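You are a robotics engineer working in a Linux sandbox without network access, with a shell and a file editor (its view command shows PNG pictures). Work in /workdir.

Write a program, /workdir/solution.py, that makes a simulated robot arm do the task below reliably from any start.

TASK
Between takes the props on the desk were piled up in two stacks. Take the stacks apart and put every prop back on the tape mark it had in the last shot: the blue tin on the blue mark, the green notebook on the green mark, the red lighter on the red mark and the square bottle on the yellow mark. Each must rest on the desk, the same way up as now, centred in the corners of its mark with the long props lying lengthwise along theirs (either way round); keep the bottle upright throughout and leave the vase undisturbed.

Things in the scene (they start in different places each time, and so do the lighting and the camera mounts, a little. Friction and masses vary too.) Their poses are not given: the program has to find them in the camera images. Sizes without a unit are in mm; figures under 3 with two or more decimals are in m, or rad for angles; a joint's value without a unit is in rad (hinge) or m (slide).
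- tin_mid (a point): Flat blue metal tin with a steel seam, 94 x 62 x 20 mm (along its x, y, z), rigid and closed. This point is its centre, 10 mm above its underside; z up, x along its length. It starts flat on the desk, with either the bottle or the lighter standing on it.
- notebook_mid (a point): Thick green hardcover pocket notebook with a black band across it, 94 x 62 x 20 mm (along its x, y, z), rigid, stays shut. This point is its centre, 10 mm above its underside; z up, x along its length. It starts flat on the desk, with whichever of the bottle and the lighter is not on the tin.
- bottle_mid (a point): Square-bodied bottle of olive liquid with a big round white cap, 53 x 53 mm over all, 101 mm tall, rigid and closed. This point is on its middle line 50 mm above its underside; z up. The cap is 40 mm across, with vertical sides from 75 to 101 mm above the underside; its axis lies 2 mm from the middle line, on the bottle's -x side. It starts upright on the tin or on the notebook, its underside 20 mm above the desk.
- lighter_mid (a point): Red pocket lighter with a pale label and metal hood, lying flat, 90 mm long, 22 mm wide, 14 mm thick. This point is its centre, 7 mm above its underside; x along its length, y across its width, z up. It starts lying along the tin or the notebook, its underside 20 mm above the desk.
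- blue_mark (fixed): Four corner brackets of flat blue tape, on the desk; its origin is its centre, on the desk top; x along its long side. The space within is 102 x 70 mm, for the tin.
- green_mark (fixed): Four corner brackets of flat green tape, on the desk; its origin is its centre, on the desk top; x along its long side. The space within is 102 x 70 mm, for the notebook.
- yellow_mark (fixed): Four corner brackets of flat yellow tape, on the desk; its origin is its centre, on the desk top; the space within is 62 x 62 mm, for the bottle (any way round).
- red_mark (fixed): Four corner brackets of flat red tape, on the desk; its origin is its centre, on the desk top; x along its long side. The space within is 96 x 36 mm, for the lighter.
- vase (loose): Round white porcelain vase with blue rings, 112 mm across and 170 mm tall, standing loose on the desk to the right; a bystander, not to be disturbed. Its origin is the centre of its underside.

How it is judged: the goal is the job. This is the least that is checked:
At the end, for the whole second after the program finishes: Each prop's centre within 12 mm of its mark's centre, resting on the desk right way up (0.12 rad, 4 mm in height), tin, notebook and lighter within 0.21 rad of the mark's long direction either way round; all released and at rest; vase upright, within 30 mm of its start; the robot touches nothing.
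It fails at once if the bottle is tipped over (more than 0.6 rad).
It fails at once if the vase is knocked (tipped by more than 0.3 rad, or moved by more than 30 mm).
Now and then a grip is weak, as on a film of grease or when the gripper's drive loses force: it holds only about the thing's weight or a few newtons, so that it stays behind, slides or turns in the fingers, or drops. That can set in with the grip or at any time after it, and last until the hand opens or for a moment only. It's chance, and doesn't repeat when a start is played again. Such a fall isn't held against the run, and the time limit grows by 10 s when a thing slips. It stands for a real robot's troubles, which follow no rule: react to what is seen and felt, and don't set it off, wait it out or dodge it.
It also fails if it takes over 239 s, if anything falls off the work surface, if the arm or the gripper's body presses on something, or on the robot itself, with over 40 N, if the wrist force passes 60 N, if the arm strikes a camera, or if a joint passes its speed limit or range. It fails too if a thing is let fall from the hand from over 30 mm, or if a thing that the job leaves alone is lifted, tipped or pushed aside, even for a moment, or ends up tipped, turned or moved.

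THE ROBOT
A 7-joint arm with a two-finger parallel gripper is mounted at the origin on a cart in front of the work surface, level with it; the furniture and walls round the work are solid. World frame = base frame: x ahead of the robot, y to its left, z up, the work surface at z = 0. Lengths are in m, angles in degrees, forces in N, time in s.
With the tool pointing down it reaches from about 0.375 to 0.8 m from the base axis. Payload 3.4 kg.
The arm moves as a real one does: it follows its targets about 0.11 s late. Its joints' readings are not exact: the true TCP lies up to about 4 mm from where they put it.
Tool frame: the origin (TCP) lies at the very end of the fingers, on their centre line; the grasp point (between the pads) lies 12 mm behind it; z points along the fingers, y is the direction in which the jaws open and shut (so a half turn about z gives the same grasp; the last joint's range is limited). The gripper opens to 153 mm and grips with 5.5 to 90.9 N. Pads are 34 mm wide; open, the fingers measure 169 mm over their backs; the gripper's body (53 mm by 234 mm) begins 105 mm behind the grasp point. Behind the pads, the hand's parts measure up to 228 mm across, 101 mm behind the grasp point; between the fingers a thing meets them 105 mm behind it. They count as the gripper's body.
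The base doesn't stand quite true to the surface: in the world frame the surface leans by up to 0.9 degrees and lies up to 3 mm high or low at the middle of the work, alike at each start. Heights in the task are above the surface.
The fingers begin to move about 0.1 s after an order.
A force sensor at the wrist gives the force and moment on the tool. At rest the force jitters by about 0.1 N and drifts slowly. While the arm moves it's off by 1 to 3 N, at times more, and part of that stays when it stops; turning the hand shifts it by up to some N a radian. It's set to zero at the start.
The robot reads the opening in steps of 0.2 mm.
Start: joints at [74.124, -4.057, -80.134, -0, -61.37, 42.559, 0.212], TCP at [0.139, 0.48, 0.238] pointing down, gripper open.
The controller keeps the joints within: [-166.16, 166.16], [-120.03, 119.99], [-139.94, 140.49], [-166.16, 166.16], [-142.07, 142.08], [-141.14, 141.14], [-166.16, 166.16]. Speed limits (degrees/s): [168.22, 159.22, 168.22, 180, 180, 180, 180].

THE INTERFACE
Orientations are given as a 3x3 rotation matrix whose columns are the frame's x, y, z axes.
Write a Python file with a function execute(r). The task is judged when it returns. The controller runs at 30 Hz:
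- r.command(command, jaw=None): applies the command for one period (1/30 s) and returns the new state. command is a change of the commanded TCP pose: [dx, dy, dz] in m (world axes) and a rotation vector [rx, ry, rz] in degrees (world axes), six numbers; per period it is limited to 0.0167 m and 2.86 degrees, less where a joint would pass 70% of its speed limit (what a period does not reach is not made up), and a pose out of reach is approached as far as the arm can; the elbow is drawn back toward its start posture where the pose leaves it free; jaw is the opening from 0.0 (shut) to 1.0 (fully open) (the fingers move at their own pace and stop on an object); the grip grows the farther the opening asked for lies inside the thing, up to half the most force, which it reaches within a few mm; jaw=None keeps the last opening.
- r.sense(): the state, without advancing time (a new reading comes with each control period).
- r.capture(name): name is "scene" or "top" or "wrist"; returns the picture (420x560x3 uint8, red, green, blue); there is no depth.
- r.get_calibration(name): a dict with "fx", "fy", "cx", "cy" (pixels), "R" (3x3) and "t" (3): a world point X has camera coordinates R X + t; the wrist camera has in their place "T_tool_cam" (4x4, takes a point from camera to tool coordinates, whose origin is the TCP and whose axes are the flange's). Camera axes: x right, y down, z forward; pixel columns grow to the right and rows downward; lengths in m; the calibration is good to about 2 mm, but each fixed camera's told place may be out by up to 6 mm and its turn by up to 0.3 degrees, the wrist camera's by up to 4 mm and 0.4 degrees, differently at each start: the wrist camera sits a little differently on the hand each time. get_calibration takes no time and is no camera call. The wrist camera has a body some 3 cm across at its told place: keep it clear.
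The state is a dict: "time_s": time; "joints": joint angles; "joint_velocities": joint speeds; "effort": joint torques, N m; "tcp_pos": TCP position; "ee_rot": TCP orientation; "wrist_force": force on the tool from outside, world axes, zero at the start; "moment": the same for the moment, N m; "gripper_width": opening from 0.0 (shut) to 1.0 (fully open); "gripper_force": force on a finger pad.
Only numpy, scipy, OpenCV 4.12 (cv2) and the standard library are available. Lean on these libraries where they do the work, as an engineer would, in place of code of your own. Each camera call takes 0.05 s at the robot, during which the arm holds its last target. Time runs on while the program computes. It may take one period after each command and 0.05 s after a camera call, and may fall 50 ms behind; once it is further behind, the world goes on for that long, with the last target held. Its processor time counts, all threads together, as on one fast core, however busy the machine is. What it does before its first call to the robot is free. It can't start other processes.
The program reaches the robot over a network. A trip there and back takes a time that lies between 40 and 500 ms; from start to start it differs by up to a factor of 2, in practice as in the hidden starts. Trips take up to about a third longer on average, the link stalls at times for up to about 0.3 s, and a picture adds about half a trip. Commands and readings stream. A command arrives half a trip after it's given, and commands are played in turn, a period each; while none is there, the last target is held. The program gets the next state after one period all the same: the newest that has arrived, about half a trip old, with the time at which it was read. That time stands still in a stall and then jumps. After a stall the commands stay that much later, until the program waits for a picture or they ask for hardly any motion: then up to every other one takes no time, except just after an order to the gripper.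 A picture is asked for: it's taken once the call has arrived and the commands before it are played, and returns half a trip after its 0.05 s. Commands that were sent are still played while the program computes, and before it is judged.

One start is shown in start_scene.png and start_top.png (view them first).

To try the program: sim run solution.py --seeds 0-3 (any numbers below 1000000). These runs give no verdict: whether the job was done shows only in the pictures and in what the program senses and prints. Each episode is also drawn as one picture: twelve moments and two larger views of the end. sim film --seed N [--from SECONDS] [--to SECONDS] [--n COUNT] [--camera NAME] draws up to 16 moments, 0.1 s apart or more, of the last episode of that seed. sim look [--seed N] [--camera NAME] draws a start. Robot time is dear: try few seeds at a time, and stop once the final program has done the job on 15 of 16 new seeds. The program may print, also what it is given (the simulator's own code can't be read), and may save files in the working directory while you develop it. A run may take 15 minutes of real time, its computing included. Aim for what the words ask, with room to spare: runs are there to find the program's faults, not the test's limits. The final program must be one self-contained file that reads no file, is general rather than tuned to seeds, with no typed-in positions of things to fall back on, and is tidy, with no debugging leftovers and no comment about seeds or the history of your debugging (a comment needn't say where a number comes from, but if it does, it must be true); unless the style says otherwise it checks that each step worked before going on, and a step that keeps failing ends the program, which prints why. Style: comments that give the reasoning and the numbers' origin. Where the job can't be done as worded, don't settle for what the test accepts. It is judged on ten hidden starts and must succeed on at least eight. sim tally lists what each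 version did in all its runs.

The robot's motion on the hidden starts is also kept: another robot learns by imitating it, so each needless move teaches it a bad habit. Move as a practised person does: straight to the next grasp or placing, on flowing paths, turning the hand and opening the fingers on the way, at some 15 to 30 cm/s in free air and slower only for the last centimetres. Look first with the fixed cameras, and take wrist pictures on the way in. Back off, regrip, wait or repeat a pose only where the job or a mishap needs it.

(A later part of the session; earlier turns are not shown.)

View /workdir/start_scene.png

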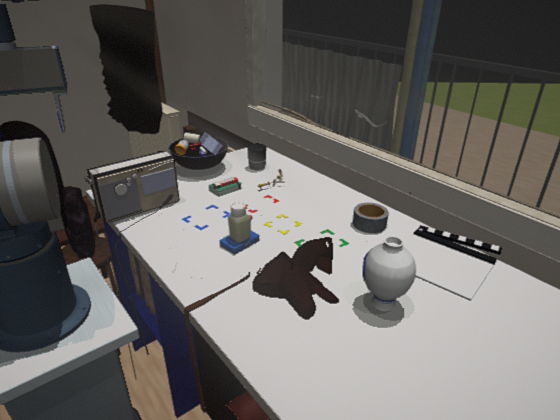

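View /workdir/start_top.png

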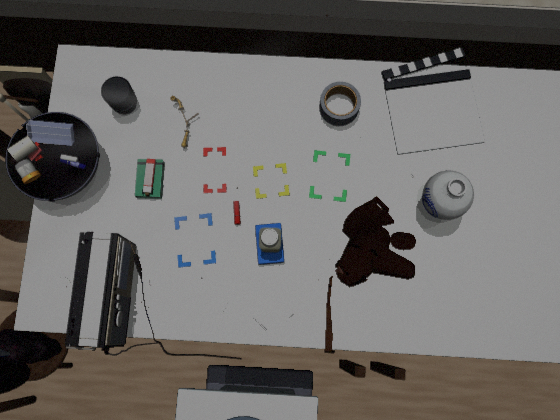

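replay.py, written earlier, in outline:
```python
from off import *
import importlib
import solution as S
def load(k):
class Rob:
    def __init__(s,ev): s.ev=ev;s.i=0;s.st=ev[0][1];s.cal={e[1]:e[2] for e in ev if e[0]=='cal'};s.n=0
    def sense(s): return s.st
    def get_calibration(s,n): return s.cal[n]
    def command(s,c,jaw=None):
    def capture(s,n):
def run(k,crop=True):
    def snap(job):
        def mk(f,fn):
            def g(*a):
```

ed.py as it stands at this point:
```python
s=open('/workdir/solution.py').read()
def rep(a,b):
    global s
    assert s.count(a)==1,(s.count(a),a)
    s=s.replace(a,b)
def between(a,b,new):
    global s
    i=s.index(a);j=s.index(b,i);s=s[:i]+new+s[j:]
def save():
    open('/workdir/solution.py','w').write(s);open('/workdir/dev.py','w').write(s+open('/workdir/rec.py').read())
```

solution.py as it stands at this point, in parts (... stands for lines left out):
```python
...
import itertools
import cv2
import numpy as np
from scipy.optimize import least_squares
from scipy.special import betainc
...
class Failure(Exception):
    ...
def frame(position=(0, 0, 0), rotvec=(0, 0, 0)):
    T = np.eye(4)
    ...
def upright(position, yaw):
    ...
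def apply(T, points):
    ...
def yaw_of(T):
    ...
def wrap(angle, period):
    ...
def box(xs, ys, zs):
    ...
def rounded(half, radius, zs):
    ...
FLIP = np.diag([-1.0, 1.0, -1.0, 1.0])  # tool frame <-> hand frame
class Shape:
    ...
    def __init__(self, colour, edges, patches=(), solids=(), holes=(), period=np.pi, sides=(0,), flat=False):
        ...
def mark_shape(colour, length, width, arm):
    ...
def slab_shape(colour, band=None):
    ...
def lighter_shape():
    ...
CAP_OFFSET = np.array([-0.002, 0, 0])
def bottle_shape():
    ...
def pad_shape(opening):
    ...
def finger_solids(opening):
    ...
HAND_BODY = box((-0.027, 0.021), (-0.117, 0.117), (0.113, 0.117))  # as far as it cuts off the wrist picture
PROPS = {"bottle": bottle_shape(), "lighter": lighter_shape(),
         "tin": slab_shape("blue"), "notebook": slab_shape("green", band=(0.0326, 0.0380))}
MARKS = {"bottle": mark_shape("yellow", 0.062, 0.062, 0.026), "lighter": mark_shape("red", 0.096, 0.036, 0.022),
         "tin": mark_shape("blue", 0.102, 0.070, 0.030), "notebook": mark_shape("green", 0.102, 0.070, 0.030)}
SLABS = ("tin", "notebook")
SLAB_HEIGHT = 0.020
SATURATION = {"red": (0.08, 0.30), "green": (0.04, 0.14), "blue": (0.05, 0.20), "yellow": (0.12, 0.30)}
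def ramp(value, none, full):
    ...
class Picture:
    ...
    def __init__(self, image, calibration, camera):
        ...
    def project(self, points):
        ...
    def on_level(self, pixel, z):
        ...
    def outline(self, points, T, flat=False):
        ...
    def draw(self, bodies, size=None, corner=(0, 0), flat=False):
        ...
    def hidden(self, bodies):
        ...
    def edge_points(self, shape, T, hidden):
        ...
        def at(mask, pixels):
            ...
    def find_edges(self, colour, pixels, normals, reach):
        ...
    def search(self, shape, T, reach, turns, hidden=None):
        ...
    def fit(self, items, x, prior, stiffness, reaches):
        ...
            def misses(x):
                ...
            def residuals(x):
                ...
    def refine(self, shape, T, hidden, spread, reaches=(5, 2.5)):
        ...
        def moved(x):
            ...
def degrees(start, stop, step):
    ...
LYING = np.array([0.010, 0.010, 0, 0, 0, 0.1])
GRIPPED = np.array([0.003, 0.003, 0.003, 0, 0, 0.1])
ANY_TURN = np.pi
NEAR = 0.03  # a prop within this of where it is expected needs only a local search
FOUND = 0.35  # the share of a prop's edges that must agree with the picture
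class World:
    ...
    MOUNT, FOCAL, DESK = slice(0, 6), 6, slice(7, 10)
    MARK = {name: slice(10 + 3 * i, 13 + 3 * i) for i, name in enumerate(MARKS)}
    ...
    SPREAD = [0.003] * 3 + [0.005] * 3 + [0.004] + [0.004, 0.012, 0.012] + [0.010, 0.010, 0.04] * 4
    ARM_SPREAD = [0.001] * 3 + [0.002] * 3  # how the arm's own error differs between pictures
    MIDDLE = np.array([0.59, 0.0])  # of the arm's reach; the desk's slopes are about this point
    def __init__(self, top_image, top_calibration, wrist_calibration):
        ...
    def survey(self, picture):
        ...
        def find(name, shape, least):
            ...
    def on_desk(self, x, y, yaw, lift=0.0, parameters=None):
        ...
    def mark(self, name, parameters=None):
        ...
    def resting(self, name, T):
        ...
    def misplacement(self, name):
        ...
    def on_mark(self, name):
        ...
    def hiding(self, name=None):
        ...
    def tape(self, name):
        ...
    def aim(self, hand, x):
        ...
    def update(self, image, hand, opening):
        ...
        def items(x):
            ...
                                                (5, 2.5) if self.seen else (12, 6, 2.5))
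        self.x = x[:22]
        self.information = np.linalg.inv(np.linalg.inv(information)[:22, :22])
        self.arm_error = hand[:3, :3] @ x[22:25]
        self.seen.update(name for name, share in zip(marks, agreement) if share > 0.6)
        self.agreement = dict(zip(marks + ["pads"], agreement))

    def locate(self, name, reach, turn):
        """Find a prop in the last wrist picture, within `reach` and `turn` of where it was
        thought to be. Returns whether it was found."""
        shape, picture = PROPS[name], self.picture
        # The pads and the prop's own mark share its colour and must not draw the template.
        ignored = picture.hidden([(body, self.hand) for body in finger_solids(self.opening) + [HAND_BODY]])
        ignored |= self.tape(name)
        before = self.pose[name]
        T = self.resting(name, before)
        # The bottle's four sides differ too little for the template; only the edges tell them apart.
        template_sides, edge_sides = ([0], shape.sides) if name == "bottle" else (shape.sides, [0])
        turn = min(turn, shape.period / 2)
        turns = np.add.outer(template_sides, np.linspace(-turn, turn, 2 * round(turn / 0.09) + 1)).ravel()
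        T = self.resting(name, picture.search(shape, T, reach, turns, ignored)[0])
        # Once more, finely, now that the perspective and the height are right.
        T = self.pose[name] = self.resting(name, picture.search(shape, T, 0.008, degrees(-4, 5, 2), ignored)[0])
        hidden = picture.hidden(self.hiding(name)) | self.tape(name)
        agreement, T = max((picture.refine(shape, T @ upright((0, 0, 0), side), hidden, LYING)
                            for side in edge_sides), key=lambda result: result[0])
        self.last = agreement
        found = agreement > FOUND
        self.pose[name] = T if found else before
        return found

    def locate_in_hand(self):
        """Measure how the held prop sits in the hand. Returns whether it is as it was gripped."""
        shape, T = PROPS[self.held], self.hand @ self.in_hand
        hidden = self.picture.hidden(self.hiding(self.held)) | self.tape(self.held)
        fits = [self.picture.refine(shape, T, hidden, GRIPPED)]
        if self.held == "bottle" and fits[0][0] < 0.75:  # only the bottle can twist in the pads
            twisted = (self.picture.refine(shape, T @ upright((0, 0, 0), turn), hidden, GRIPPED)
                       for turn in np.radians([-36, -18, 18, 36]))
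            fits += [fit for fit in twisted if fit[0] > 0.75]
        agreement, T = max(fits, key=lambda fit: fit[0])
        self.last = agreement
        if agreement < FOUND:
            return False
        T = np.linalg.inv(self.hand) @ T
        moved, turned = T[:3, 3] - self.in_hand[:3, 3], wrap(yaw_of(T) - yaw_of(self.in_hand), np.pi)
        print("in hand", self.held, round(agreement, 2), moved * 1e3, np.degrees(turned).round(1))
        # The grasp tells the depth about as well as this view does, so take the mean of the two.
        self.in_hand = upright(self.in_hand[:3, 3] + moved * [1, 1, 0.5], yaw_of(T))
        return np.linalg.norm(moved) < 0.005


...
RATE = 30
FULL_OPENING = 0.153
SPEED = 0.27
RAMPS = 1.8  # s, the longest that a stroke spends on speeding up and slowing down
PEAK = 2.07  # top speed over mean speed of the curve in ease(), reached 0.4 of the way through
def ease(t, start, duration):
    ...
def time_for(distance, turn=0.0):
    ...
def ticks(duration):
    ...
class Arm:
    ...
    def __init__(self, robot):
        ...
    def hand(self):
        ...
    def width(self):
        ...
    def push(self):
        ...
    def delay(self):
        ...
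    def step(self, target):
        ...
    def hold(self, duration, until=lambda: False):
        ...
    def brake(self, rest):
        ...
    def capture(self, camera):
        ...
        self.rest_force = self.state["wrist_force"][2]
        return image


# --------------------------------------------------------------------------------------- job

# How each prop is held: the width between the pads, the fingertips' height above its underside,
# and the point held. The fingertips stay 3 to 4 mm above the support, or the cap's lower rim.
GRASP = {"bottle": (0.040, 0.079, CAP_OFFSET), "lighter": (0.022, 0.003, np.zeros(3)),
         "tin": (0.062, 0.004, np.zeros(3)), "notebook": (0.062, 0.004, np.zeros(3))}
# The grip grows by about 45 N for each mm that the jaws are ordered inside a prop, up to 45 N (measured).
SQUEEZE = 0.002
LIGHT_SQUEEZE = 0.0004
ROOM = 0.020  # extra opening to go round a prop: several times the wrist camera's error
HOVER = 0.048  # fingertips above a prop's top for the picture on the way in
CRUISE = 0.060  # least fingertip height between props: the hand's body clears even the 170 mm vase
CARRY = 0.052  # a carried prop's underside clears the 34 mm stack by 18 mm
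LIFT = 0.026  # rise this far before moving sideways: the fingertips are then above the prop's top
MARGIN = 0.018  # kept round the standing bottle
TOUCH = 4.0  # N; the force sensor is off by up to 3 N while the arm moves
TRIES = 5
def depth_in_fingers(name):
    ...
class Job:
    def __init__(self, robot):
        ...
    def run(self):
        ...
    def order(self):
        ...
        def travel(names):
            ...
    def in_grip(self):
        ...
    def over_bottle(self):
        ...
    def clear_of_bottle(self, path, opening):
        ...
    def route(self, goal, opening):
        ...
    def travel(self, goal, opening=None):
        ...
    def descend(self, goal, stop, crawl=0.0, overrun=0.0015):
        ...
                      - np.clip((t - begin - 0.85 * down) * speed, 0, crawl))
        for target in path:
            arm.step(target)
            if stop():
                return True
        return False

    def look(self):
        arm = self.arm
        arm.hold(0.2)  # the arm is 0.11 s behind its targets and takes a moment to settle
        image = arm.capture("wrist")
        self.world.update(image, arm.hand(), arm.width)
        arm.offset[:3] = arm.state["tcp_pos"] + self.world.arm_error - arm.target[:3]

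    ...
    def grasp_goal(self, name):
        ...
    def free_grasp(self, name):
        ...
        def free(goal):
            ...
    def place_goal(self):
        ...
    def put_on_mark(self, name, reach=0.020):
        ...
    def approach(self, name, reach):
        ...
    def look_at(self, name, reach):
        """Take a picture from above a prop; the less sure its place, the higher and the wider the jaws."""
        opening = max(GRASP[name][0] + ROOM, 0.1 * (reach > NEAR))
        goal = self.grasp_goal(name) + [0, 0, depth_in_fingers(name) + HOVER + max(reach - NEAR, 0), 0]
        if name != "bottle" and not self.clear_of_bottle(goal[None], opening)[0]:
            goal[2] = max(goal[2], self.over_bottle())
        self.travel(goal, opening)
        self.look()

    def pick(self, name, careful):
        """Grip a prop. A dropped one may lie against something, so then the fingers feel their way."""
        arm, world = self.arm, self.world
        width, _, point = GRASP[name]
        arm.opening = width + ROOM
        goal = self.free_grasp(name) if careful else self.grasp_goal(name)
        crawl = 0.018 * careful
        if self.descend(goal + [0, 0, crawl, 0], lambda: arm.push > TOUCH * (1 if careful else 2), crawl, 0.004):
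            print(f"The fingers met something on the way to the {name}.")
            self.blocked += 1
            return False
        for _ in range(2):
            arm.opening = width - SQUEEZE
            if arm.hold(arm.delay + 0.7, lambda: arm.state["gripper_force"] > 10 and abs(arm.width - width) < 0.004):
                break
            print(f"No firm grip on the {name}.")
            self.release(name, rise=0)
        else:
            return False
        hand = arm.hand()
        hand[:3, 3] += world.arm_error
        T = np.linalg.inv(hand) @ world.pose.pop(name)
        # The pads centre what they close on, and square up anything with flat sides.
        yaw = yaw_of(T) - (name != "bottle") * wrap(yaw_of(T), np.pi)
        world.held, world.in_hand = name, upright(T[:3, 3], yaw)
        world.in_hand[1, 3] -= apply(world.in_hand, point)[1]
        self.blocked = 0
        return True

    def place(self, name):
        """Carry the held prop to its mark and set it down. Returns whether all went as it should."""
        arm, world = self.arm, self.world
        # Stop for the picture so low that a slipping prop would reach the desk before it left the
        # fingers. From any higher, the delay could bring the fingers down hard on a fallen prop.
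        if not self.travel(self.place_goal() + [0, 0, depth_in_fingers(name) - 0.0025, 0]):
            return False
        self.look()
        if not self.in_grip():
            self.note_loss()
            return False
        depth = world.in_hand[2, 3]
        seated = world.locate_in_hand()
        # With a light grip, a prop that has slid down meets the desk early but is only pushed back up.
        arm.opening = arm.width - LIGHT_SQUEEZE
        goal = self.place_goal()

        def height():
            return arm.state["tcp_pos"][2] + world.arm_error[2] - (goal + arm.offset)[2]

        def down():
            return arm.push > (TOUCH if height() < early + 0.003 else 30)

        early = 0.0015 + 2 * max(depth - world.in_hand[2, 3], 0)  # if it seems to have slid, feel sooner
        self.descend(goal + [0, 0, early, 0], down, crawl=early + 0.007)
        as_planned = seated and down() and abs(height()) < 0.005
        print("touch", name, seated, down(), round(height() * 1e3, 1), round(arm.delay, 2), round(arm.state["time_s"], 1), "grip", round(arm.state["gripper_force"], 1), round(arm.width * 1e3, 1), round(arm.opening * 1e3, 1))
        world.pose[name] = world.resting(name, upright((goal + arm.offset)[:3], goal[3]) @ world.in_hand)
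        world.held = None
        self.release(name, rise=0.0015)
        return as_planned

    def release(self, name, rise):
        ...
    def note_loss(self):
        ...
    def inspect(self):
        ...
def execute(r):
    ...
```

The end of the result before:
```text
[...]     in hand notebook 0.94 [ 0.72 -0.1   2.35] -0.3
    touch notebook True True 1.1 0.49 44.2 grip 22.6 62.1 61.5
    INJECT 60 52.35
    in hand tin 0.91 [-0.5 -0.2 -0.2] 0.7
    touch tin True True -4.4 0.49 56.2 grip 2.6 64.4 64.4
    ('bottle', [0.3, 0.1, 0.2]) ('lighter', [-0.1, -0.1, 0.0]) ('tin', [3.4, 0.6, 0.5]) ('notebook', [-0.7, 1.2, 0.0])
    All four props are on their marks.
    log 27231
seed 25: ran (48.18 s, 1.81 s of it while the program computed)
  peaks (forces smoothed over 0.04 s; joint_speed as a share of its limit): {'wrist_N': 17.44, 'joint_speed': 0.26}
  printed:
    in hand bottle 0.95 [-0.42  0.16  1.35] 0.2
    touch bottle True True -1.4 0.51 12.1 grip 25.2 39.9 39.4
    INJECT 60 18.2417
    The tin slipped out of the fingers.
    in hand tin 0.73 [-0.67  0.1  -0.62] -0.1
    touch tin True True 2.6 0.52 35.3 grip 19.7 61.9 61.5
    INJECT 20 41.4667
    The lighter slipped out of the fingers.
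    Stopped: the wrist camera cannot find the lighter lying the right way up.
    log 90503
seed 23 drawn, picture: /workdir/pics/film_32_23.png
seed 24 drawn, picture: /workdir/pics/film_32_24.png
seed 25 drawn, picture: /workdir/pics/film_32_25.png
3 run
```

```bash
cd /workdir; python3 - <<'E'
from replay import *
I=[e[2] for e in load('90503') if e[0]=='cap'];J=[e[2] for e in load('27231') if e[0]=='cap']
cv2.imwrite('m.png',np.vstack([np.hstack([I[4],I[-2],I[-1]]),np.hstack([J[6],J[-2],J[-1]])])[:,:,::-1])
np.set_printoptions(precision=1)
for e in load('27231'):
    if e[0]=='cmd' and 52.3<e[3]['time_s']<56.6 and int(e[3]['time_s']*30)%4==0:
        s=e[3];print('  ',round(s['time_s'],2),s['tcp_pos']*1e3,s['wrist_force'],round(e[2]*153,1),round(s['gripper_width']*153,1),round(s['gripper_force'],1))
E
python3 replay.py 90503 | tail -8
```

View /workdir/m.png

```text
   53.08 [640.8 282.8  21.7] [0.5 0.5 0. ] 69.4 64.9 0.0
   53.23 [640.8 282.8  21.6] [ 0.4  0.5 -0. ] 64.4 65.1 0.0
   53.34 [640.8 282.8  21.5] [ 0.4  0.5 -0. ] 64.4 65.1 0.0
   53.49 [640.8 282.8  21.5] [0.3 0.6 0. ] 64.4 67.9 0.0
   53.62 [640.6 282.7  21.2] [0.3 0.5 0.1] 64.4 69.2 0.0
   53.74 [640.  282.4  19.9] [0.6 1.6 0.9] 64.4 65.4 0.5
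   53.89 [638.2 281.7  15.8] [0.6 1.1 0.2] 64.4 64.4 0.2
   54.02 [637.8 281.5  12.1] [0.4 1.3 0.5] 64.4 64.4 0.2
   54.14 [637.8 281.5   9.1] [0.3 1.  0.3] 64.4 64.4 0.2
   54.29 [637.9 281.5   7.8] [0.2 0.9 0.2] 64.4 64.4 0.2
   54.42 [638.2 281.4   7.6] [0.1 0.8 0.2] 64.4 64.4 0.1
   54.55 [638.3 281.3   7.2] [0.5 1.  0.6] 64.4 64.4 0.2
   54.69 [638.3 281.3   6.7] [0.5 1.  0.5] 64.4 64.4 0.2
   54.82 [638.3 281.2   6.2] [0.6 1.  0.5] 64.4 64.4 0.2
   54.95 [638.2 281.2   5.8] [0.4 0.9 0.6] 64.4 64.4 0.2
   55.08 [638.2 281.2   5.4] [0.4 0.8 0.3] 64.4 64.4 0.2
   55.21 [638.2 281.2   5. ] [0.4 1.  0.4] 64.4 64.4 0.2
   55.36 [638.2 281.2   4.6] [0.4 1.1 0.4] 64.4 64.4 0.2
   55.49 [638.2 281.2   4.2] [0.3 1.1 0.4] 64.4 64.4 0.2
   55.61 [638.2 281.2   3.8] [0.2 1.1 0.4] 64.4 64.4 0.2
   55.76 [638.2 281.2   3.3] [0.3 1.  0.5] 64.4 64.4 0.3
   55.89 [638.2 281.2   2.9] [0.3 1.1 0.4] 64.4 64.4 0.3
   56.02 [638.2 281.2   2.5] [0.4 1.  0.4] 64.4 64.4 0.3
   56.16 [638.2 281.2   2.2] [0.2 1.  0.4] 64.4 64.4 0.3
   56.28 [638.2 281.2   1.9] [-1.   0.5  5.5] 76.0 64.3 2.8
   56.42 [638.2 281.2   1.9] [-1.6  0.   7.6] 76.0 64.3 3.9
   56.56 [638.2 281.2   1.9] [-2.6 -0.3 10.8] 76.0 64.3 5.5
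7 t0.18 {'lighter': 0.99, 'pads': 0.97} [ 1.4 -2.2 -0.8  0.3  1.4  4.  -0.8 -1.3  7.7 13.3] [-0.1 -0.4  0. ]
    7 locate ('lighter',) True 0.8 t0.10
The lighter slipped out of the fingers.
8 t0.24 {'lighter': 0.85, 'notebook': 0.99, 'pads': 0.94} [ 1.5 -2.2 -1.   0.5  1.1  4.2 -0.4 -1.3  8.1 13.4] [-0.7 -0.8 -0.4]
    8 locate ('lighter',) False 0.12 t0.61
9 t0.29 {'lighter': 0.85, 'tin': 1.0, 'notebook': 0.99, 'pads': 0.94} [ 1.5 -2.2 -1.1  0.3  1.1  4.4  0.  -1.3  8.2 13.7] [ 0.2 -1.   0.4]
    9 locate ('lighter',) False 0.12 t0.60
end Failure('the wrist camera cannot find the lighter lying the right way up')
```

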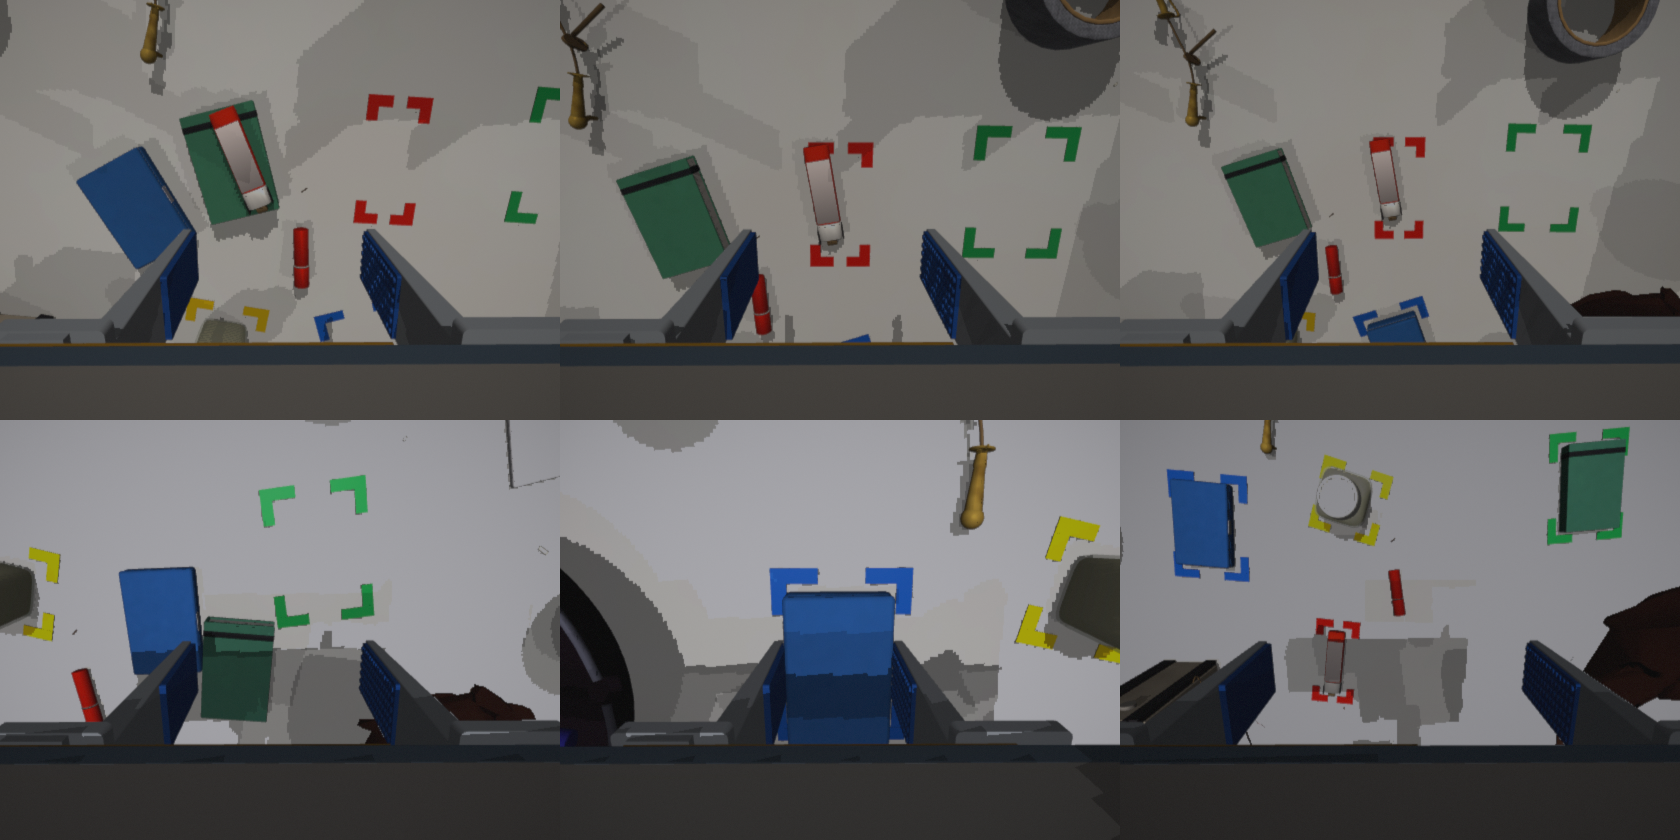

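```bash
cd /workdir; python3 - <<'E'
from ed import *
between("    def locate(self","    def locate_in_hand",'''    def locate(self, name, reach, turn):
        """Find a prop in the last wrist picture, within `reach` and `turn` of where it was
        thought to be. Returns whether it was found."""
        shape, picture, before = PROPS[name], self.picture, self.pose[name]
        # The bottle's four sides differ too little for the template; only the edges tell them apart.
        template_sides, edge_sides = ([0], shape.sides) if name == "bottle" else (shape.sides, [0])
        turn = min(turn, shape.period / 2)
        turns = np.add.outer(template_sides, np.linspace(-turn, turn, 2 * round(turn / 0.09) + 1)).ravel()
        # The pads and the prop's own mark share its colour and must not draw the template.
        ignored = picture.hidden([(body, self.hand) for body in finger_solids(self.opening) + [HAND_BODY]])
        tape = self.tape(name)
        # A dropped prop may lie on the tape, or near a look-alike that has to be ruled out first.
        for ignore_tape in (True, False, False, True) if reach > NEAR else (True,):
            mask = ignored | (tape & ignore_tape)
            T = self.resting(name, picture.search(shape, self.resting(name, before), reach, turns, mask)[0])
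            # Once more, finely, now that the perspective and the height are right.
            T = self.pose[name] = self.resting(name, picture.search(shape, T, 0.008, degrees(-4, 5, 2), mask)[0])
            hidden = picture.hidden(self.hiding(name)) | tape
            agreement, self.pose[name] = max((picture.refine(shape, T @ upright((0, 0, 0), side), hidden, LYING)
                                              for side in edge_sides), key=lambda fit: fit[0])
            self.last = agreement
            if agreement > FOUND:
                return True
            ignored |= picture.hidden([(body, T) for body in shape.solids])
        self.pose[name] = before
        return False

''')
rep('"bottle": (0.040, 0.079,','"bottle": (0.040, 0.080,')
rep("The fingertips stay 3 to 4 mm above the support, or the cap's lower rim.","The fingertips stay 3 to 5 mm above the support, or the cap's lower rim.")
rep('''        self.look()
        if not self.in_grip():''','''        self.look()
        # This picture has also improved the desk's slope, and with it the height the prop was taken at.
        print("plane change", round(1e3 * (world.on_desk(*source[:2], 0)[2, 3] - source[2]), 1))
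        if not self.in_grip():''')
rep('''        arm, world = self.arm, self.world
        # Stop for the picture''','''        arm, world = self.arm, self.world
        source = world.on_desk(*arm.target[:2], 0)[:3, 3]
        # Stop for the picture''')
rep('''        if self.descend(goal + [0, 0, crawl, 0], lambda: arm.push > TOUCH * (1 if careful else 2), crawl, 0.004):
''','''        met = self.descend(goal + [0, 0, crawl, 0], lambda: arm.push > TOUCH * (1 if careful else 2), crawl, 0.004)
        if met and self.height_over(goal) > 0.003:  # any lower, it is only what the prop lies on
''')
between("        def height():","        def down():","")
s=s.replace("height() ","self.height_over(goal) ").replace("height())","self.height_over(goal))")
rep("    def look(self):",'''    def height_over(self, goal):
        return self.arm.state["tcp_pos"][2] + self.world.arm_error[2] - (goal + self.arm.offset)[2]

    def look(self):''')
save()
E
python3 replay.py 90503 | tail -7; for k in 63881 27231 01024 03550 10543 43803 02547 36888 70350 97623; do echo $k $(python3 replay.py $k 2>&1| grep -E "plane|^touch" | awk '{print $1=="plane"? "| "$3 : $5}'); done
```

```text
0 t0.41 {'bottle': 0.99, 'lighter': 0.99, 'tin': 0.99, 'pads': 0.96} [ 1.4 -2.3 -0.7  0.   1.3  3.4 -0.3 -2.6  6.1  4.4] [0.  0.1 0.2]
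    0 locate ('bottle',) True 0.94 t0.34
1 t0.21 {'bottle': 0.98, 'lighter': 0.99, 'tin': 0.99} [ 1.2 -2.3 -0.6  0.2  2.1  2.2 -0.7 -2.2  7.4  9.7] [-0.4  0.4 -0.2]
plane change 1.8
in hand bottle 0.95 [-0.4  0.2  1.4] 0.2
    1 locate_in_hand () True 0.95 t0.03
63881 | 3.4
27231 | -0.2
01024 | -0.0
03550 | 0.6
10543 | 2.0
43803 | -0.0
02547 | -0.1
36888 | 1.3
70350 | -0.8
97623 | -1.2
Traceback (most recent call last):
  File "/workdir/replay.py", line 48, in <module>
    O=run(sys.argv[1]);idx=[int(a) for a in sys.argv[2:]]
  File "/workdir/replay.py", line 43, in run
    try: job.run()
         ~~~~~~~^^
  File "/workdir/solution.py", line 664, in run
    self.put_on_mark(name)
    ~~~~~~~~~~~~~~~~^^^^^^
  File "/workdir/solution.py", line 852, in put_on_mark
    if self.pick(name, careful=reach > NEAR) and self.place(name):
                                                 ~~~~~~~~~~^^^^^^
  File "/workdir/solution.py", line 932, in place
    self.descend(goal + [0, 0, early, 0], down, crawl=early + 0.007)
    ~~~~~~~~~~~~^^^^^^^^^^^^^^^^^^^^^^^^^^^^^^^^^^^^^^^^^^^^^^^^^^^^
  File "/workdir/solution.py", line 782, in descend
    if stop():
       ~~~~^^
  File "/workdir/solution.py", line 929, in down
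    return arm.push > (TOUCH if height() < early + 0.003 else 30)
                                ^^^^^^
NameError: name 'height' is not defined
```

```bash
cd /workdir; python3 - <<'E'
import ed
from ed import *
ed.s=ed.s.replace("height() ","self.height_over(goal) ").replace("height())","self.height_over(goal))").replace("reach > 0.03","reach > NEAR").replace("< 0.03:","< NEAR:")
rep('''        print("plane change", round(1e3 * (world.on_desk(*source[:2], 0)[2, 3] - source[2]), 1))
''','''        world.in_hand[2, 3] += world.on_desk(*source[:2], 0)[2, 3] - source[2]
''')
save()
E
python3 replay.py 90503 | tail -7; wc solution.py; cat solution.py
```

```text
No firm grip on the lighter.
No firm grip on the lighter.
9 t0.24 {'lighter': 0.99, 'tin': 1.0, 'notebook': 0.99, 'pads': 0.94} [ 1.5 -2.2 -1.1  0.3  1.1  4.4  0.  -1.3  8.2 13.7] [ 0.2 -1.   0.4]
    9 locate ('lighter',) True 0.67 t0.81
No firm grip on the lighter.
No firm grip on the lighter.
end EOFError()
  971  6562 51145 solution.py
"""Unstack four props and put each back on its tape mark.

The top camera gives the rough layout. One wrist picture on the way in to each grasp and each
placing then fixes the prop, the mark and the desk's height, by fitting the known shapes to
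colour edges. Props are set down by touch. One that slips is looked for and picked up again.

Lengths are in m and angles in rad. The "hand frame" is the tool frame turned upright: origin
at the fingertips, x towards the wrist camera, y along the jaws, z up.
"""
import itertools

import cv2
import numpy as np
from scipy.optimize import least_squares
from scipy.special import betainc

cv2.setNumThreads(1)  # processor time counts for all threads together, so more gain nothing


class Failure(Exception):
    """The job cannot go on; the message says why."""


# ---------------------------------------------------------------------------------- geometry

def frame(position=(0, 0, 0), rotvec=(0, 0, 0)):
    T = np.eye(4)
    T[:3, :3] = cv2.Rodrigues(np.array(rotvec, float))[0]
    T[:3, 3] = position
    return T


def upright(position, yaw):
    return frame(position, (0, 0, yaw))


def apply(T, points):
    return points @ T[:3, :3].T + T[:3, 3]


def yaw_of(T):
    return np.arctan2(T[1, 0], T[0, 0])


def wrap(angle, period):
    """The smallest turn that equals `angle` for a shape that repeats every `period`."""
    return (angle + period / 2) % period - period / 2


def box(xs, ys, zs):
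    return np.array(list(itertools.product(xs, ys, zs)), float)


def rounded(half, radius, zs):
    """Corner points of a square with rounded corners (a circle if radius == half)."""
    ring = [np.sign([np.cos(mid), np.sin(mid)]) * (half - radius) + radius * np.array([np.cos(a), np.sin(a)])
            for mid in np.pi / 4 + np.arange(4) * np.pi / 2 for a in mid + np.linspace(-1, 1, 3 if radius < half else 7) * np.pi / 4]
    return np.array([[x, y, z] for z in zs for x, y in ring])


FLIP = np.diag([-1.0, 1.0, -1.0, 1.0])  # tool frame <-> hand frame


# ------------------------------------------------------------------------------------ shapes

class Shape:
    """What a thing looks like, as lists of point sets in its own frame (origin on its underside).

    edges:   outlines at which `colour` ends; each is a convex body, or a polygon if `flat`.
    patches: (colour, convex bodies) pairs that make up the template for a coarse search.
    solids:  convex bodies that hide what is behind them.
    holes:   convex parts of another colour that stand in front of the coloured ones.
    period:  the turn after which it fits its mark again.
    sides:   the turns, by whole periods, that it looks different at.
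    """

    def __init__(self, colour, edges, patches=(), solids=(), holes=(), period=np.pi, sides=(0,), flat=False):
        self.colour, self.edges, self.patches, self.solids = colour, edges, patches, solids
        self.holes, self.period, self.sides, self.flat = holes, period, sides, flat
        self.size = np.ptp(np.vstack(solids or edges), axis=0)


def mark_shape(colour, length, width, arm):
    """Four brackets round the space given in the task. The tape's width (10 mm) and the
    length of the arms were measured in wrist pictures."""
    tape = 0.010
    corner = np.array([[0, 0], [-arm, 0], [-arm, -tape], [-tape, -tape], [-tape, -arm], [0, -arm]])
    corner = np.c_[corner + [length / 2 + tape, width / 2 + tape], np.zeros(6)]
    brackets = [corner * [sx, sy, 1] for sx in (1, -1) for sy in (1, -1)]
    return Shape(colour, brackets, [(colour, brackets)], flat=True,
                 period=np.pi / 2 if length == width else np.pi)


def slab_shape(colour, band=None):
    """Tin or notebook. Depending on the light the colour ends at the lid's edge or at the foot;
    in wrist pictures it stops 0.6 to 0.8 mm short of the full size. `band` is a black strip across."""
    xs, ys = (-0.0462, 0.0462), (-0.0304, 0.0304)
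    lid, body = box(xs, ys, [0.020]), box(xs, ys, (0, 0.020))
    return Shape(colour, [lid, body], [(colour, [body])], [box((-0.047, 0.047), (-0.031, 0.031), (0, 0.020))],
                 holes=[box(band, ys, [0.020])] if band else [], sides=(0, np.pi) if band else (0,))


def lighter_shape():
    """Measured in wrist pictures: the red case is 69 mm long and rounded, and its label leaves
    a 13 mm end and a thin rim red. The rest of the 90 mm is the hood."""
    top, ys = [0.014], (-0.0105, 0.0105)
    body = box((-0.045, 0.045), (-0.011, 0.011), (0, 0.014))
    case = np.vstack([box((-0.0238, 0.0446), ys, top), box((-0.018, 0.044), ys, [0.003])])
    red = [box((0.032, 0.045), ys, (0.003, 0.014))] + [box((-0.024, 0.032), (y, 0.9 * y), top) for y in ys]
    return Shape("red", [case], [("red", red), ("no slab", [body])], [body], sides=(0, np.pi))


CAP_OFFSET = np.array([-0.002, 0, 0])


def bottle_shape():
    """The white cap and the clear shell hardly show against the desk, so what is fitted is the
    olive liquid (its size fitted to wrist pictures) and the bite that the cap takes out of it."""
    liquid = np.vstack([rounded(0.0219, 0.008, [0.003]), rounded(0.0240, 0.008, [0.065])])
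    cap = rounded(0.0195, 0.0195, (0.075, 0.099)) + CAP_OFFSET
    return Shape("olive", [liquid], [("olive", [liquid])],
                 [rounded(0.0265, 0.008, (0, 0.070)), rounded(0.020, 0.020, (0.075, 0.101)) + CAP_OFFSET],
                 holes=[cap], period=np.pi / 2, sides=np.arange(4) * np.pi / 2)


def pad_shape(opening):
    """The two blue pads in the hand frame, with their sizes as fitted to wrist pictures.
    The blue ends about 2 mm short of the fingertips (from touching the desk)."""
    ys = opening / 2 + np.array([0, 0.0027])
    return Shape("blue", [box((-0.0155, 0.0155), side * ys, (0.0022, 0.0628)) for side in (1, -1)])


def finger_solids(opening):
    """The tapering fingers and their slides in the hand frame, a little larger than they look."""
    half = opening / 2
    fingers = [np.vstack([box((-0.018, 0.018), side * np.array([half, half + 0.009]), [0]),
                          box((-0.018, 0.018), side * np.array([half, half + 0.018]), [0.115])])
               for side in (1, -1)]
    return fingers + [box((-0.020, 0.030), side * np.array([half, half + 0.042]), (0.113, 0.117)) for side in (1, -1)]


HAND_BODY = box((-0.027, 0.021), (-0.117, 0.117), (0.113, 0.117))  # as far as it cuts off the wrist picture

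PROPS = {"bottle": bottle_shape(), "lighter": lighter_shape(),
         "tin": slab_shape("blue"), "notebook": slab_shape("green", band=(0.0326, 0.0380))}
MARKS = {"bottle": mark_shape("yellow", 0.062, 0.062, 0.026), "lighter": mark_shape("red", 0.096, 0.036, 0.022),
         "tin": mark_shape("blue", 0.102, 0.070, 0.030), "notebook": mark_shape("green", 0.102, 0.070, 0.030)}
SLABS = ("tin", "notebook")
SLAB_HEIGHT = 0.020


# ---------------------------------------------------------------------------------- pictures

# Saturation at which a pixel begins to count as a colour, and at which it fully does.
SATURATION = {"red": (0.08, 0.30), "green": (0.04, 0.14), "blue": (0.05, 0.20), "yellow": (0.12, 0.30)}


def ramp(value, none, full):
    return np.clip((value - none) / (full - none), 0, 1)


class Picture:
    """An image as colour maps, with the pose and the lens of the camera that took it."""

    def __init__(self, image, calibration, camera):
        self.focal = np.array([calibration["fx"], calibration["fy"]])
        self.centre = np.array([calibration["cx"], calibration["cy"]])
        self.camera = camera  # camera to world
        self.size = image.shape[:2]
        # The white desk is the largest bright area; balancing on it removes the light's tint.
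        sample = image[::6, ::6].reshape(-1, 3).astype(np.float32)
        white = np.median(sample[np.argsort(sample.sum(1))][int(0.65 * len(sample)):int(0.9 * len(sample))], axis=0)
        r, g, b = cv2.split(cv2.GaussianBlur(image.astype(np.float32) / white, (0, 0), 0.6))
        # A colour's excess is linear in the pixel values, which is right for locating edges;
        # divided by the brightness it is the same in shadow, which is right for naming colours.
        self.excess = {"red": r - np.maximum(g, b), "green": g - np.maximum(r, b),
                       "blue": b - np.maximum(r, g), "yellow": np.minimum(r, g) - b}
        brightness = np.maximum(np.maximum(r, g), b) + 0.08
        self.share = {name: ramp(self.excess[name] / brightness, *SATURATION[name]) for name in SATURATION}
        # Olive is so faint that white in a warmer lamp's light looks yellower. But lamps hardly differ
        # in `tint` (green against magenta), which in pictures is 0.06 for the liquid and over 0.2 for
        # the notebook and the yellow tape. Their rims pass through olive and are removed as too thin.
        r, g, b = (np.log(channel + 0.02) for channel in (r, g, b))
        tint = g - 0.6 * r - 0.4 * b
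        olive = ramp(tint, 0.015, 0.05) * ramp(tint, 0.19, 0.11) * ramp(r - b, -0.25, -0.12)  # and not blue
        self.share["olive"] = cv2.morphologyEx(olive, cv2.MORPH_OPEN, np.ones((3, 3), np.uint8))
        self.excess["olive"] = 0.1 * cv2.GaussianBlur(self.share["olive"], (0, 0), 0.8)
        self.share["no slab"] = 1 - np.maximum(self.share["blue"], self.share["green"])

    def project(self, points):
        local = (points - self.camera[:3, 3]) @ self.camera[:3, :3]
        return local[:, :2] / np.maximum(local[:, 2:], 0.01) * self.focal + self.centre

    def on_level(self, pixel, z):
        ray = self.camera[:3, :3] @ np.append((pixel - self.centre) / self.focal, 1)
        return self.camera[:3, 3] + ray * (z - self.camera[2, 3]) / ray[2]

    def outline(self, points, T, flat=False):
        """The points that bound a body in this picture, and their pixels, in clockwise order."""
        pixels = self.project(apply(T, points)).astype(np.float32)
        order = np.arange(len(points)) if flat else cv2.convexHull(pixels, returnPoints=False)[:, 0]
        if cv2.contourArea(pixels[order], oriented=True) < 0:
            order = order[::-1]
        return points[order], pixels[order]

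    def draw(self, bodies, size=None, corner=(0, 0), flat=False):
        """A mask of the (points, pose) bodies, in a window with the given size and corner."""
        mask = np.zeros(size or self.size, np.uint8)
        for points, T in bodies:
            pixels = self.outline(points, T, flat)[1] - corner
            cv2.fillPoly(mask, [np.round(pixels * 16).astype(np.int32)], 1, shift=4)
        return mask

    def hidden(self, bodies):
        """Where these bodies, or the picture's border, hide things or spoil their edges."""
        mask = self.draw(bodies)
        mask[[0, -1]] = mask[:, [0, -1]] = 1
        return cv2.dilate(mask, np.ones((7, 7), np.uint8)) > 0

    def edge_points(self, shape, T, hidden):
        """The visible points on a shape's edges, about 3 pixels apart, with their outward
        normals in the picture, and the share of the edges that is visible."""
        points, normals = [], []
        for body, way in [(body, 1) for body in shape.edges] + [(body, -1) for body in shape.holes]:
            corners, pixels = (a[::way] for a in self.outline(body, T, shape.flat))
            steps = np.roll(pixels, -1, axis=0) - pixels
            for a, b, step in zip(corners, np.roll(corners, -1, axis=0), steps):
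                length = np.hypot(*step)
                count = min(round(length / 3), 60)
                if count:
                    points.append(a + np.outer((np.arange(count) + 0.5) / count, b - a))
                    normals.append(np.tile([step[1] / length, -step[0] / length], (count, 1)))
        points, normals = np.vstack(points), np.vstack(normals)
        pixels = self.project(apply(T, points))

        def at(mask, pixels):
            u, v = np.clip(np.round(pixels), 0, np.array(self.size[::-1]) - 1).astype(int).T
            return mask[v, u]

        seen = ~at(hidden, pixels)
        if shape.holes:  # an edge shows only where there is colour on its inner side
            body, holes = (self.draw([(part, T) for part in parts]) for parts in (shape.edges, shape.holes))
            seen &= at(body > holes, pixels - 2.5 * normals)
        return points[seen], normals[seen], seen.mean()

    def find_edges(self, colour, pixels, normals, reach):
        """How far along each normal, within `reach` pixels, the colour ends (nan if nowhere)."""
        along = np.arange(-reach - 1.5, reach + 1.6, 0.5)
        grid = (pixels[:, None] + normals[:, None] * along[:, None]).astype(np.float32)
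        excess, share = (cv2.remap(m[colour], grid, None, cv2.INTER_LINEAR) for m in (self.excess, self.share))
        drop = excess[:, :-2] - excess[:, 2:]
        inside = np.maximum(share[:, :-6], share[:, 1:-5])
        peak = drop[:, 2:-2]
        valid = (peak >= drop[:, 1:-3]) & (peak > drop[:, 3:-1]) & (peak > 0.012) & (inside > 0.4)
        merit = valid * peak * np.exp(-(along[3:-3] / reach) ** 2)
        rows, k = np.arange(len(pixels)), merit.argmax(1)
        before, at, after = (drop[rows, k + i] for i in (1, 2, 3))
        offset = along[k + 3] + 0.25 * (after - before) / np.maximum(2 * at - before - after, 1e-6)
        return np.where(valid[rows, k], offset, np.nan)

    def search(self, shape, T, reach, turns, hidden=None):
        """Slide the shape's template, turned by each of `turns`, up to `reach` from pose T.
        `hidden` pixels count neither way. Returns the best pose and its contrast with the surroundings (about 1 at best)."""
        middle = T[:3, 3] + [0, 0, shape.size[2] / 2]
        pixel = self.project(middle[None])[0]
        scale = self.focal[0] / np.linalg.norm(middle - self.camera[:3, 3])
        rim = max(2, round(0.007 * scale))
        half = int(0.6 * np.linalg.norm(shape.size) * scale) + rim
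        slide = int(reach * scale) + 1
        corner = np.round(pixel) - half
        size = (2 * half + 1,) * 2
        windows = {}
        for colour, _ in shape.patches:
            share = self.share[colour] if hidden is None else np.where(hidden, np.float32(0.3), self.share[colour])
            windows[colour] = cv2.warpAffine(share, np.c_[np.eye(2), slide - corner],
                                             (2 * (half + slide) + 1,) * 2, flags=cv2.INTER_NEAREST)
        best = (-np.inf, None, None)
        for turn in turns:
            turned = T @ upright((0, 0, 0), turn)
            uncovered = 1 - self.draw([(body, turned) for body in shape.holes], size, corner)
            score = 0
            for colour, bodies in shape.patches:
                inner = self.draw([(body, turned) for body in bodies], size, corner, shape.flat) * uncovered
< truncated lines 292-707 >
...           return np.ones(len(path), bool)
        bottle = world.pose["bottle"][:3, 3]
        half_length = PROPS[world.held].size[0] / 2 + abs(world.in_hand[0, 3]) if world.held else 0.018
        dx, dy = (bottle[:2] - path[:, :2]).T
        cos, sin = np.cos(path[:, 3]), np.sin(path[:, 3])
        # The fingers are about 12 mm thick at that height, and the bottle's corners reach 35 mm.
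        gap = np.hypot(np.maximum(np.abs(cos * dx + sin * dy) - half_length, 0),
                       np.maximum(np.abs(cos * dy - sin * dx) - opening / 2 - 0.012, 0)) - 0.035
        above = path[:, 2] > bottle[2] + PROPS["bottle"].size[2] + MARGIN
        # The goal itself may lie closer to the bottle than the margin.
        return above | (gap > (MARGIN if above[-1] else np.clip(gap[-1] - 0.003, 0, MARGIN)))

    def route(self, goal, opening):
        """The quickest clear path made of three overlapping strokes: up, across and down.
        With the bottle in the way it bows round it or, failing that, arches over it."""
        start, world = self.arm.target, self.world
        across = goal - start
        distance = np.linalg.norm(across[:2])
        side = np.array([-across[1], across[0]]) / max(distance, 1e-6)
        floor = max(CRUISE, CARRY + GRASP[world.held][1]) if world.held else CRUISE
        low = max(start[2], goal[2], floor)
        arch = 0 if world.held == "bottle" else self.over_bottle()
        ways = [(max(low, arch), 0)] + [(low, bow) for bow in (0, -0.04, 0.04, -0.08, 0.08, -0.12, 0.12) if bow == 0 or (
            cv2.pointPolygonTest(world.clear_area, tuple((start + across / 2)[:2] + bow * side), True) > -0.01)]
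        options = []
        for (top, bow), lead, overlap in itertools.product(ways, (0, 0.15, 0.3, 0.45, 0.6, 0.8), (1, 0.85, 0.7, 0.55, 0.4)):
            up = time_for(top - start[2]) if top - start[2] > 0.001 else 0.001
            down = time_for(top - goal[2]) + 0.25 if top - goal[2] > 0.001 else 0.001
            over = time_for(np.hypot(distance, 2.3 * bow), across[3])
            descent = max(lead * up + over - overlap * down, 0.7 * up)
            duration = max(descent + down, lead * up + over)
            # A load is better carried low: it has less far to fall.
            cost = duration + abs(bow) + 10 * top * bool(world.held)
            options.append((cost, duration, top, bow, up, lead * up, over, descent, down))
        for _, duration, top, bow, up, departure, over, descent, down in sorted(options):
            t = ticks(duration)
            progress = ease(t, departure, over)
            path = start + np.outer(progress, across)
            path[:, :2] += np.outer(4 * progress * (1 - progress) * bow, side)
            path[:, 2] = start[2] + (top - start[2]) * ease(t, 0, up) + (goal[2] - top) * ease(t, descent, down)
            # Leave straight up and arrive steeply, so that nothing low is brushed. A turn of the
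            # hand counts as the distance that the ends of its body swing through.
            length = distance + 0.1 * abs(across[3])
            least = np.minimum(min(start[2] + LIFT, floor), goal[2])
            least = np.maximum(least, np.minimum(goal[2] + 5 * ((1 - progress) * length - 0.002), floor) * (t > descent))
            fine = (path[:, 2] > least - 0.001) & self.clear_of_bottle(path, opening)
            if fine[progress * length > 0.002].all():
                return path
        raise Failure("there is no room for the fingers beside the bottle")

    def travel(self, goal, opening=None):
        """Go to `goal`, setting the jaws on the way. Returns False if the load is lost."""
        arm = self.arm
        opening = opening or arm.opening
        path = self.route(goal, max(arm.opening, opening))
        # The jaws wait until they are above what they have just let go of, and free to open.
        free = self.clear_of_bottle(path, opening) & (path[:, 2] > min(arm.target[2] + LIFT + 0.008, goal[2] - 0.001))
        for i, target in enumerate(path):
            if free[i:].all():
                arm.opening = opening
            arm.step(target)
            if self.world.held and not self.in_grip():
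                self.note_loss()
                arm.brake(path[i + 1:])
                return False
        return True

    def descend(self, goal, stop, crawl=0.0, overrun=0.0015):
        """Line up over `goal` and go down to it, then on by `crawl`, until stop(). Returns whether
        it was stopped. The crawl covers `overrun` in the time it takes to react, because the arm
        is stiff: each mm too far presses with 8.5 N (measured)."""
        arm = self.arm
        start = arm.target
        over = time_for(np.linalg.norm((goal - start)[:2]), (goal - start)[3])
        down = time_for(2 * abs(start[2] - goal[2]))  # at half pace, so as not to overshoot
        begin = max(0.8 * over - 0.55 * down, 0)
        speed = overrun / max(arm.delay, 0.2)
        t = ticks(max(begin + 0.85 * down + crawl / speed, begin + down, over))
        path = start + np.outer(ease(t, 0, over), goal - start)
        path[:, 2] = (start[2] + (goal - start)[2] * ease(t, begin, down)
                      - np.clip((t - begin - 0.85 * down) * speed, 0, crawl))
        for target in path:
            arm.step(target)
            if stop():
                return True
        return False

    def height_over(self, goal):
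        return self.arm.state["tcp_pos"][2] + self.world.arm_error[2] - (goal + self.arm.offset)[2]

    def look(self):
        arm = self.arm
        arm.hold(0.2)  # the arm is 0.11 s behind its targets and takes a moment to settle
        image = arm.capture("wrist")
        self.world.update(image, arm.hand(), arm.width)
        arm.offset[:3] = arm.state["tcp_pos"] + self.world.arm_error - arm.target[:3]

    # ---- where the hand goes

    def grasp_goal(self, name):
        """The hand's target for gripping a prop where it lies."""
        world = self.world
        T = world.pose[name]
        _, height, point = GRASP[name]
        position = apply(T, point + [0, 0, height])
        near = np.arctan2(position[1], position[0])  # the last joint's middle
        if name == "bottle":
            # Gripped askew, the cap is wider and twists in the pads, so the jaws go square to the
            # faces: to the pair that needs the least turning, from here or on to the mark.
            over_it = np.linalg.norm(position[:2] - self.arm.target[:2]) < NEAR
            near = self.arm.target[3] if over_it else near + wrap(yaw_of(world.mark(name)) - near, np.pi / 2)
        yaw = near + wrap(yaw_of(T) - near, PROPS[name].period)
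        return np.append(position, yaw) - self.arm.offset

    def free_grasp(self, name):
        """The grasp nearest a prop's middle at which the fingers come down beside the other props."""
        world, middle = self.world, self.grasp_goal(name)
        if name == "bottle":  # its cap is above everything else
            return middle
        outer = self.arm.opening / 2 + 0.008
        tips = box(np.linspace(-0.017, 0.017, 4), (-outer, -outer + 0.008, outer - 0.008, outer), [0])

        def free(goal):
            points = apply(upright((goal + self.arm.offset)[:3], goal[3]), tips)
            for other, T in world.pose.items():
                local, size = apply(np.linalg.inv(world.resting(other, T)), points), PROPS[other].size
                if other != name and np.any(np.all(np.abs(local[:, :2]) < size[:2] / 2, axis=1) & (local[:, 2] < size[2])):
                    return False
            return True

        along = np.array([np.cos(middle[3]), np.sin(middle[3]), 0, 0])
        goals = list(filter(free, (middle + shift * along for shift in (0, 0.026, -0.026))))
        if self.blocked >= len(goals):
            raise Failure(f"there is no room for the fingers beside the {name}")
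        return goals[self.blocked]

    def place_goal(self):
        """The hand's target that stands the held prop on the middle of its mark."""
        world = self.world
        mark, period = world.mark(world.held), PROPS[world.held].period
        near = self.arm.target[3] if world.held == "bottle" else np.arctan2(mark[1, 3], mark[0, 3])
        yaw = near + wrap(yaw_of(mark) - yaw_of(world.in_hand) - near, period)
        position = mark[:3, 3] - apply(upright((0, 0, 0), yaw), world.in_hand[:3, 3])
        return np.append(position, yaw) - self.arm.offset

    # ---- the steps

    def put_on_mark(self, name, reach=0.020):
        """Bring one prop to its mark, trying again after a mishap. Returns whether it was moved."""
        for attempt in range(TRIES):
            self.approach(name, reach)
            if self.world.on_mark(name):
                return attempt > 0
            if self.pick(name, careful=reach > NEAR) and self.place(name):
                return True
            reach = 0.08
        raise Failure(f"the {name} is not on its mark after {TRIES} tries")

    def approach(self, name, reach):
        """Stop above a prop, jaws ready, and find it. If it isn't there, look from higher up."""
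        for reach in (reach, 0.16):
            self.look_at(name, reach)
            if self.world.locate(name, reach, ANY_TURN if reach > NEAR or name == "bottle" else np.radians(15)):
                if np.linalg.norm((self.grasp_goal(name) - self.arm.target)[:2]) < NEAR:
                    return
                self.look_at(name, 0.015)
                if self.world.locate(name, 0.015, np.radians(9)):
                    return
        raise Failure(f"the wrist camera cannot find the {name} lying the right way up")

    def look_at(self, name, reach):
        """Take a picture from above a prop; the less sure its place, the higher and the wider the jaws."""
        opening = max(GRASP[name][0] + ROOM, 0.1 * (reach > NEAR))
        goal = self.grasp_goal(name) + [0, 0, depth_in_fingers(name) + HOVER + max(reach - NEAR, 0), 0]
        if name != "bottle" and not self.clear_of_bottle(goal[None], opening)[0]:
            goal[2] = max(goal[2], self.over_bottle())
        self.travel(goal, opening)
        self.look()

    def pick(self, name, careful):
        """Grip a prop. A dropped one may lie against something, so then the fingers feel their way."""
        arm, world = self.arm, self.world
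        width, _, point = GRASP[name]
        arm.opening = width + ROOM
        goal = self.free_grasp(name) if careful else self.grasp_goal(name)
        crawl = 0.018 * careful
        met = self.descend(goal + [0, 0, crawl, 0], lambda: arm.push > TOUCH * (1 if careful else 2), crawl, 0.004)
        if met and self.height_over(goal) > 0.003:  # any lower, it is only what the prop lies on
            print(f"The fingers met something on the way to the {name}.")
            self.blocked += 1
            return False
        for _ in range(2):
            arm.opening = width - SQUEEZE
            if arm.hold(arm.delay + 0.7, lambda: arm.state["gripper_force"] > 10 and abs(arm.width - width) < 0.004):
                break
            print(f"No firm grip on the {name}.")
            self.release(name, rise=0)
        else:
            return False
        hand = arm.hand()
        hand[:3, 3] += world.arm_error
        T = np.linalg.inv(hand) @ world.pose.pop(name)
        # The pads centre what they close on, and square up anything with flat sides.
        yaw = yaw_of(T) - (name != "bottle") * wrap(yaw_of(T), np.pi)
        world.held, world.in_hand = name, upright(T[:3, 3], yaw)
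        world.in_hand[1, 3] -= apply(world.in_hand, point)[1]
        self.blocked = 0
        return True

    def place(self, name):
        """Carry the held prop to its mark and set it down. Returns whether all went as it should."""
        arm, world = self.arm, self.world
        source = world.on_desk(*arm.target[:2], 0)[:3, 3]
        # Stop for the picture so low that a slipping prop would reach the desk before it left the
        # fingers. From any higher, the delay could bring the fingers down hard on a fallen prop.
        if not self.travel(self.place_goal() + [0, 0, depth_in_fingers(name) - 0.0025, 0]):
            return False
        self.look()
        # This picture has also improved the desk's slope, and with it the height the prop was taken at.
        world.in_hand[2, 3] += world.on_desk(*source[:2], 0)[2, 3] - source[2]
        if not self.in_grip():
            self.note_loss()
            return False
        depth = world.in_hand[2, 3]
        seated = world.locate_in_hand()
        # With a light grip, a prop that has slid down meets the desk early but is only pushed back up.
        arm.opening = arm.width - LIGHT_SQUEEZE
        goal = self.place_goal()

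        def down():
            return arm.push > (TOUCH if self.height_over(goal) < early + 0.003 else 30)

        early = 0.0015 + 2 * max(depth - world.in_hand[2, 3], 0)  # if it seems to have slid, feel sooner
        self.descend(goal + [0, 0, early, 0], down, crawl=early + 0.007)
        as_planned = seated and down() and abs(self.height_over(goal)) < 0.005
        print("touch", name, seated, down(), round(self.height_over(goal) * 1e3, 1), round(arm.delay, 2), round(arm.state["time_s"], 1), "grip", round(arm.state["gripper_force"], 1), round(arm.width * 1e3, 1), round(arm.opening * 1e3, 1))
        world.pose[name] = world.resting(name, upright((goal + arm.offset)[:3], goal[3]) @ world.in_hand)
        world.held = None
        self.release(name, rise=0.0015)
        return as_planned

    def release(self, name, rise):
        """Open just clear of the prop, rising a little to take the pressure off the desk."""
        arm = self.arm
        arm.opening = GRASP[name][0] + 0.014
        start = arm.target
        for t in ticks(0.25):  # the fingers start 0.1 s late
            arm.step(start + [0, 0, rise * ease(t, 0, 0.25), 0])

    def note_loss(self):
        """The load has left the fingers: it should lie about under where they were then."""
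        world, name = self.world, self.world.held
        print(f"The {name} slipped out of the fingers.")
        world.pose[name] = world.resting(name, self.arm.hand() @ world.in_hand)
        world.held = None

    def inspect(self):
        """Draw back to where one picture shows all the marks; return the props that aren't on theirs."""
        world = self.world
        marks = np.array([world.mark(name)[:2, 3] for name in MARKS])
        x, y = (marks.min(0) + marks.max(0)) / 2
        self.travel(np.array([x - 0.02, y, 0.24, 0]), FULL_OPENING)
        self.look()
        astray = [name for name in PROPS if not (world.locate(name, 0.010, np.radians(6)) and world.on_mark(name))]
        print(*[(name, np.r_[(world.pose[name] - world.mark(name))[:2, 3] * 1e3, world.misplacement(name)[1] * 57.3].round(1).tolist()) for name in PROPS])
        return astray


def execute(r):
    try:
        Job(r).run()
    except Failure as failure:
        print(f"Stopped: {failure}.")
```

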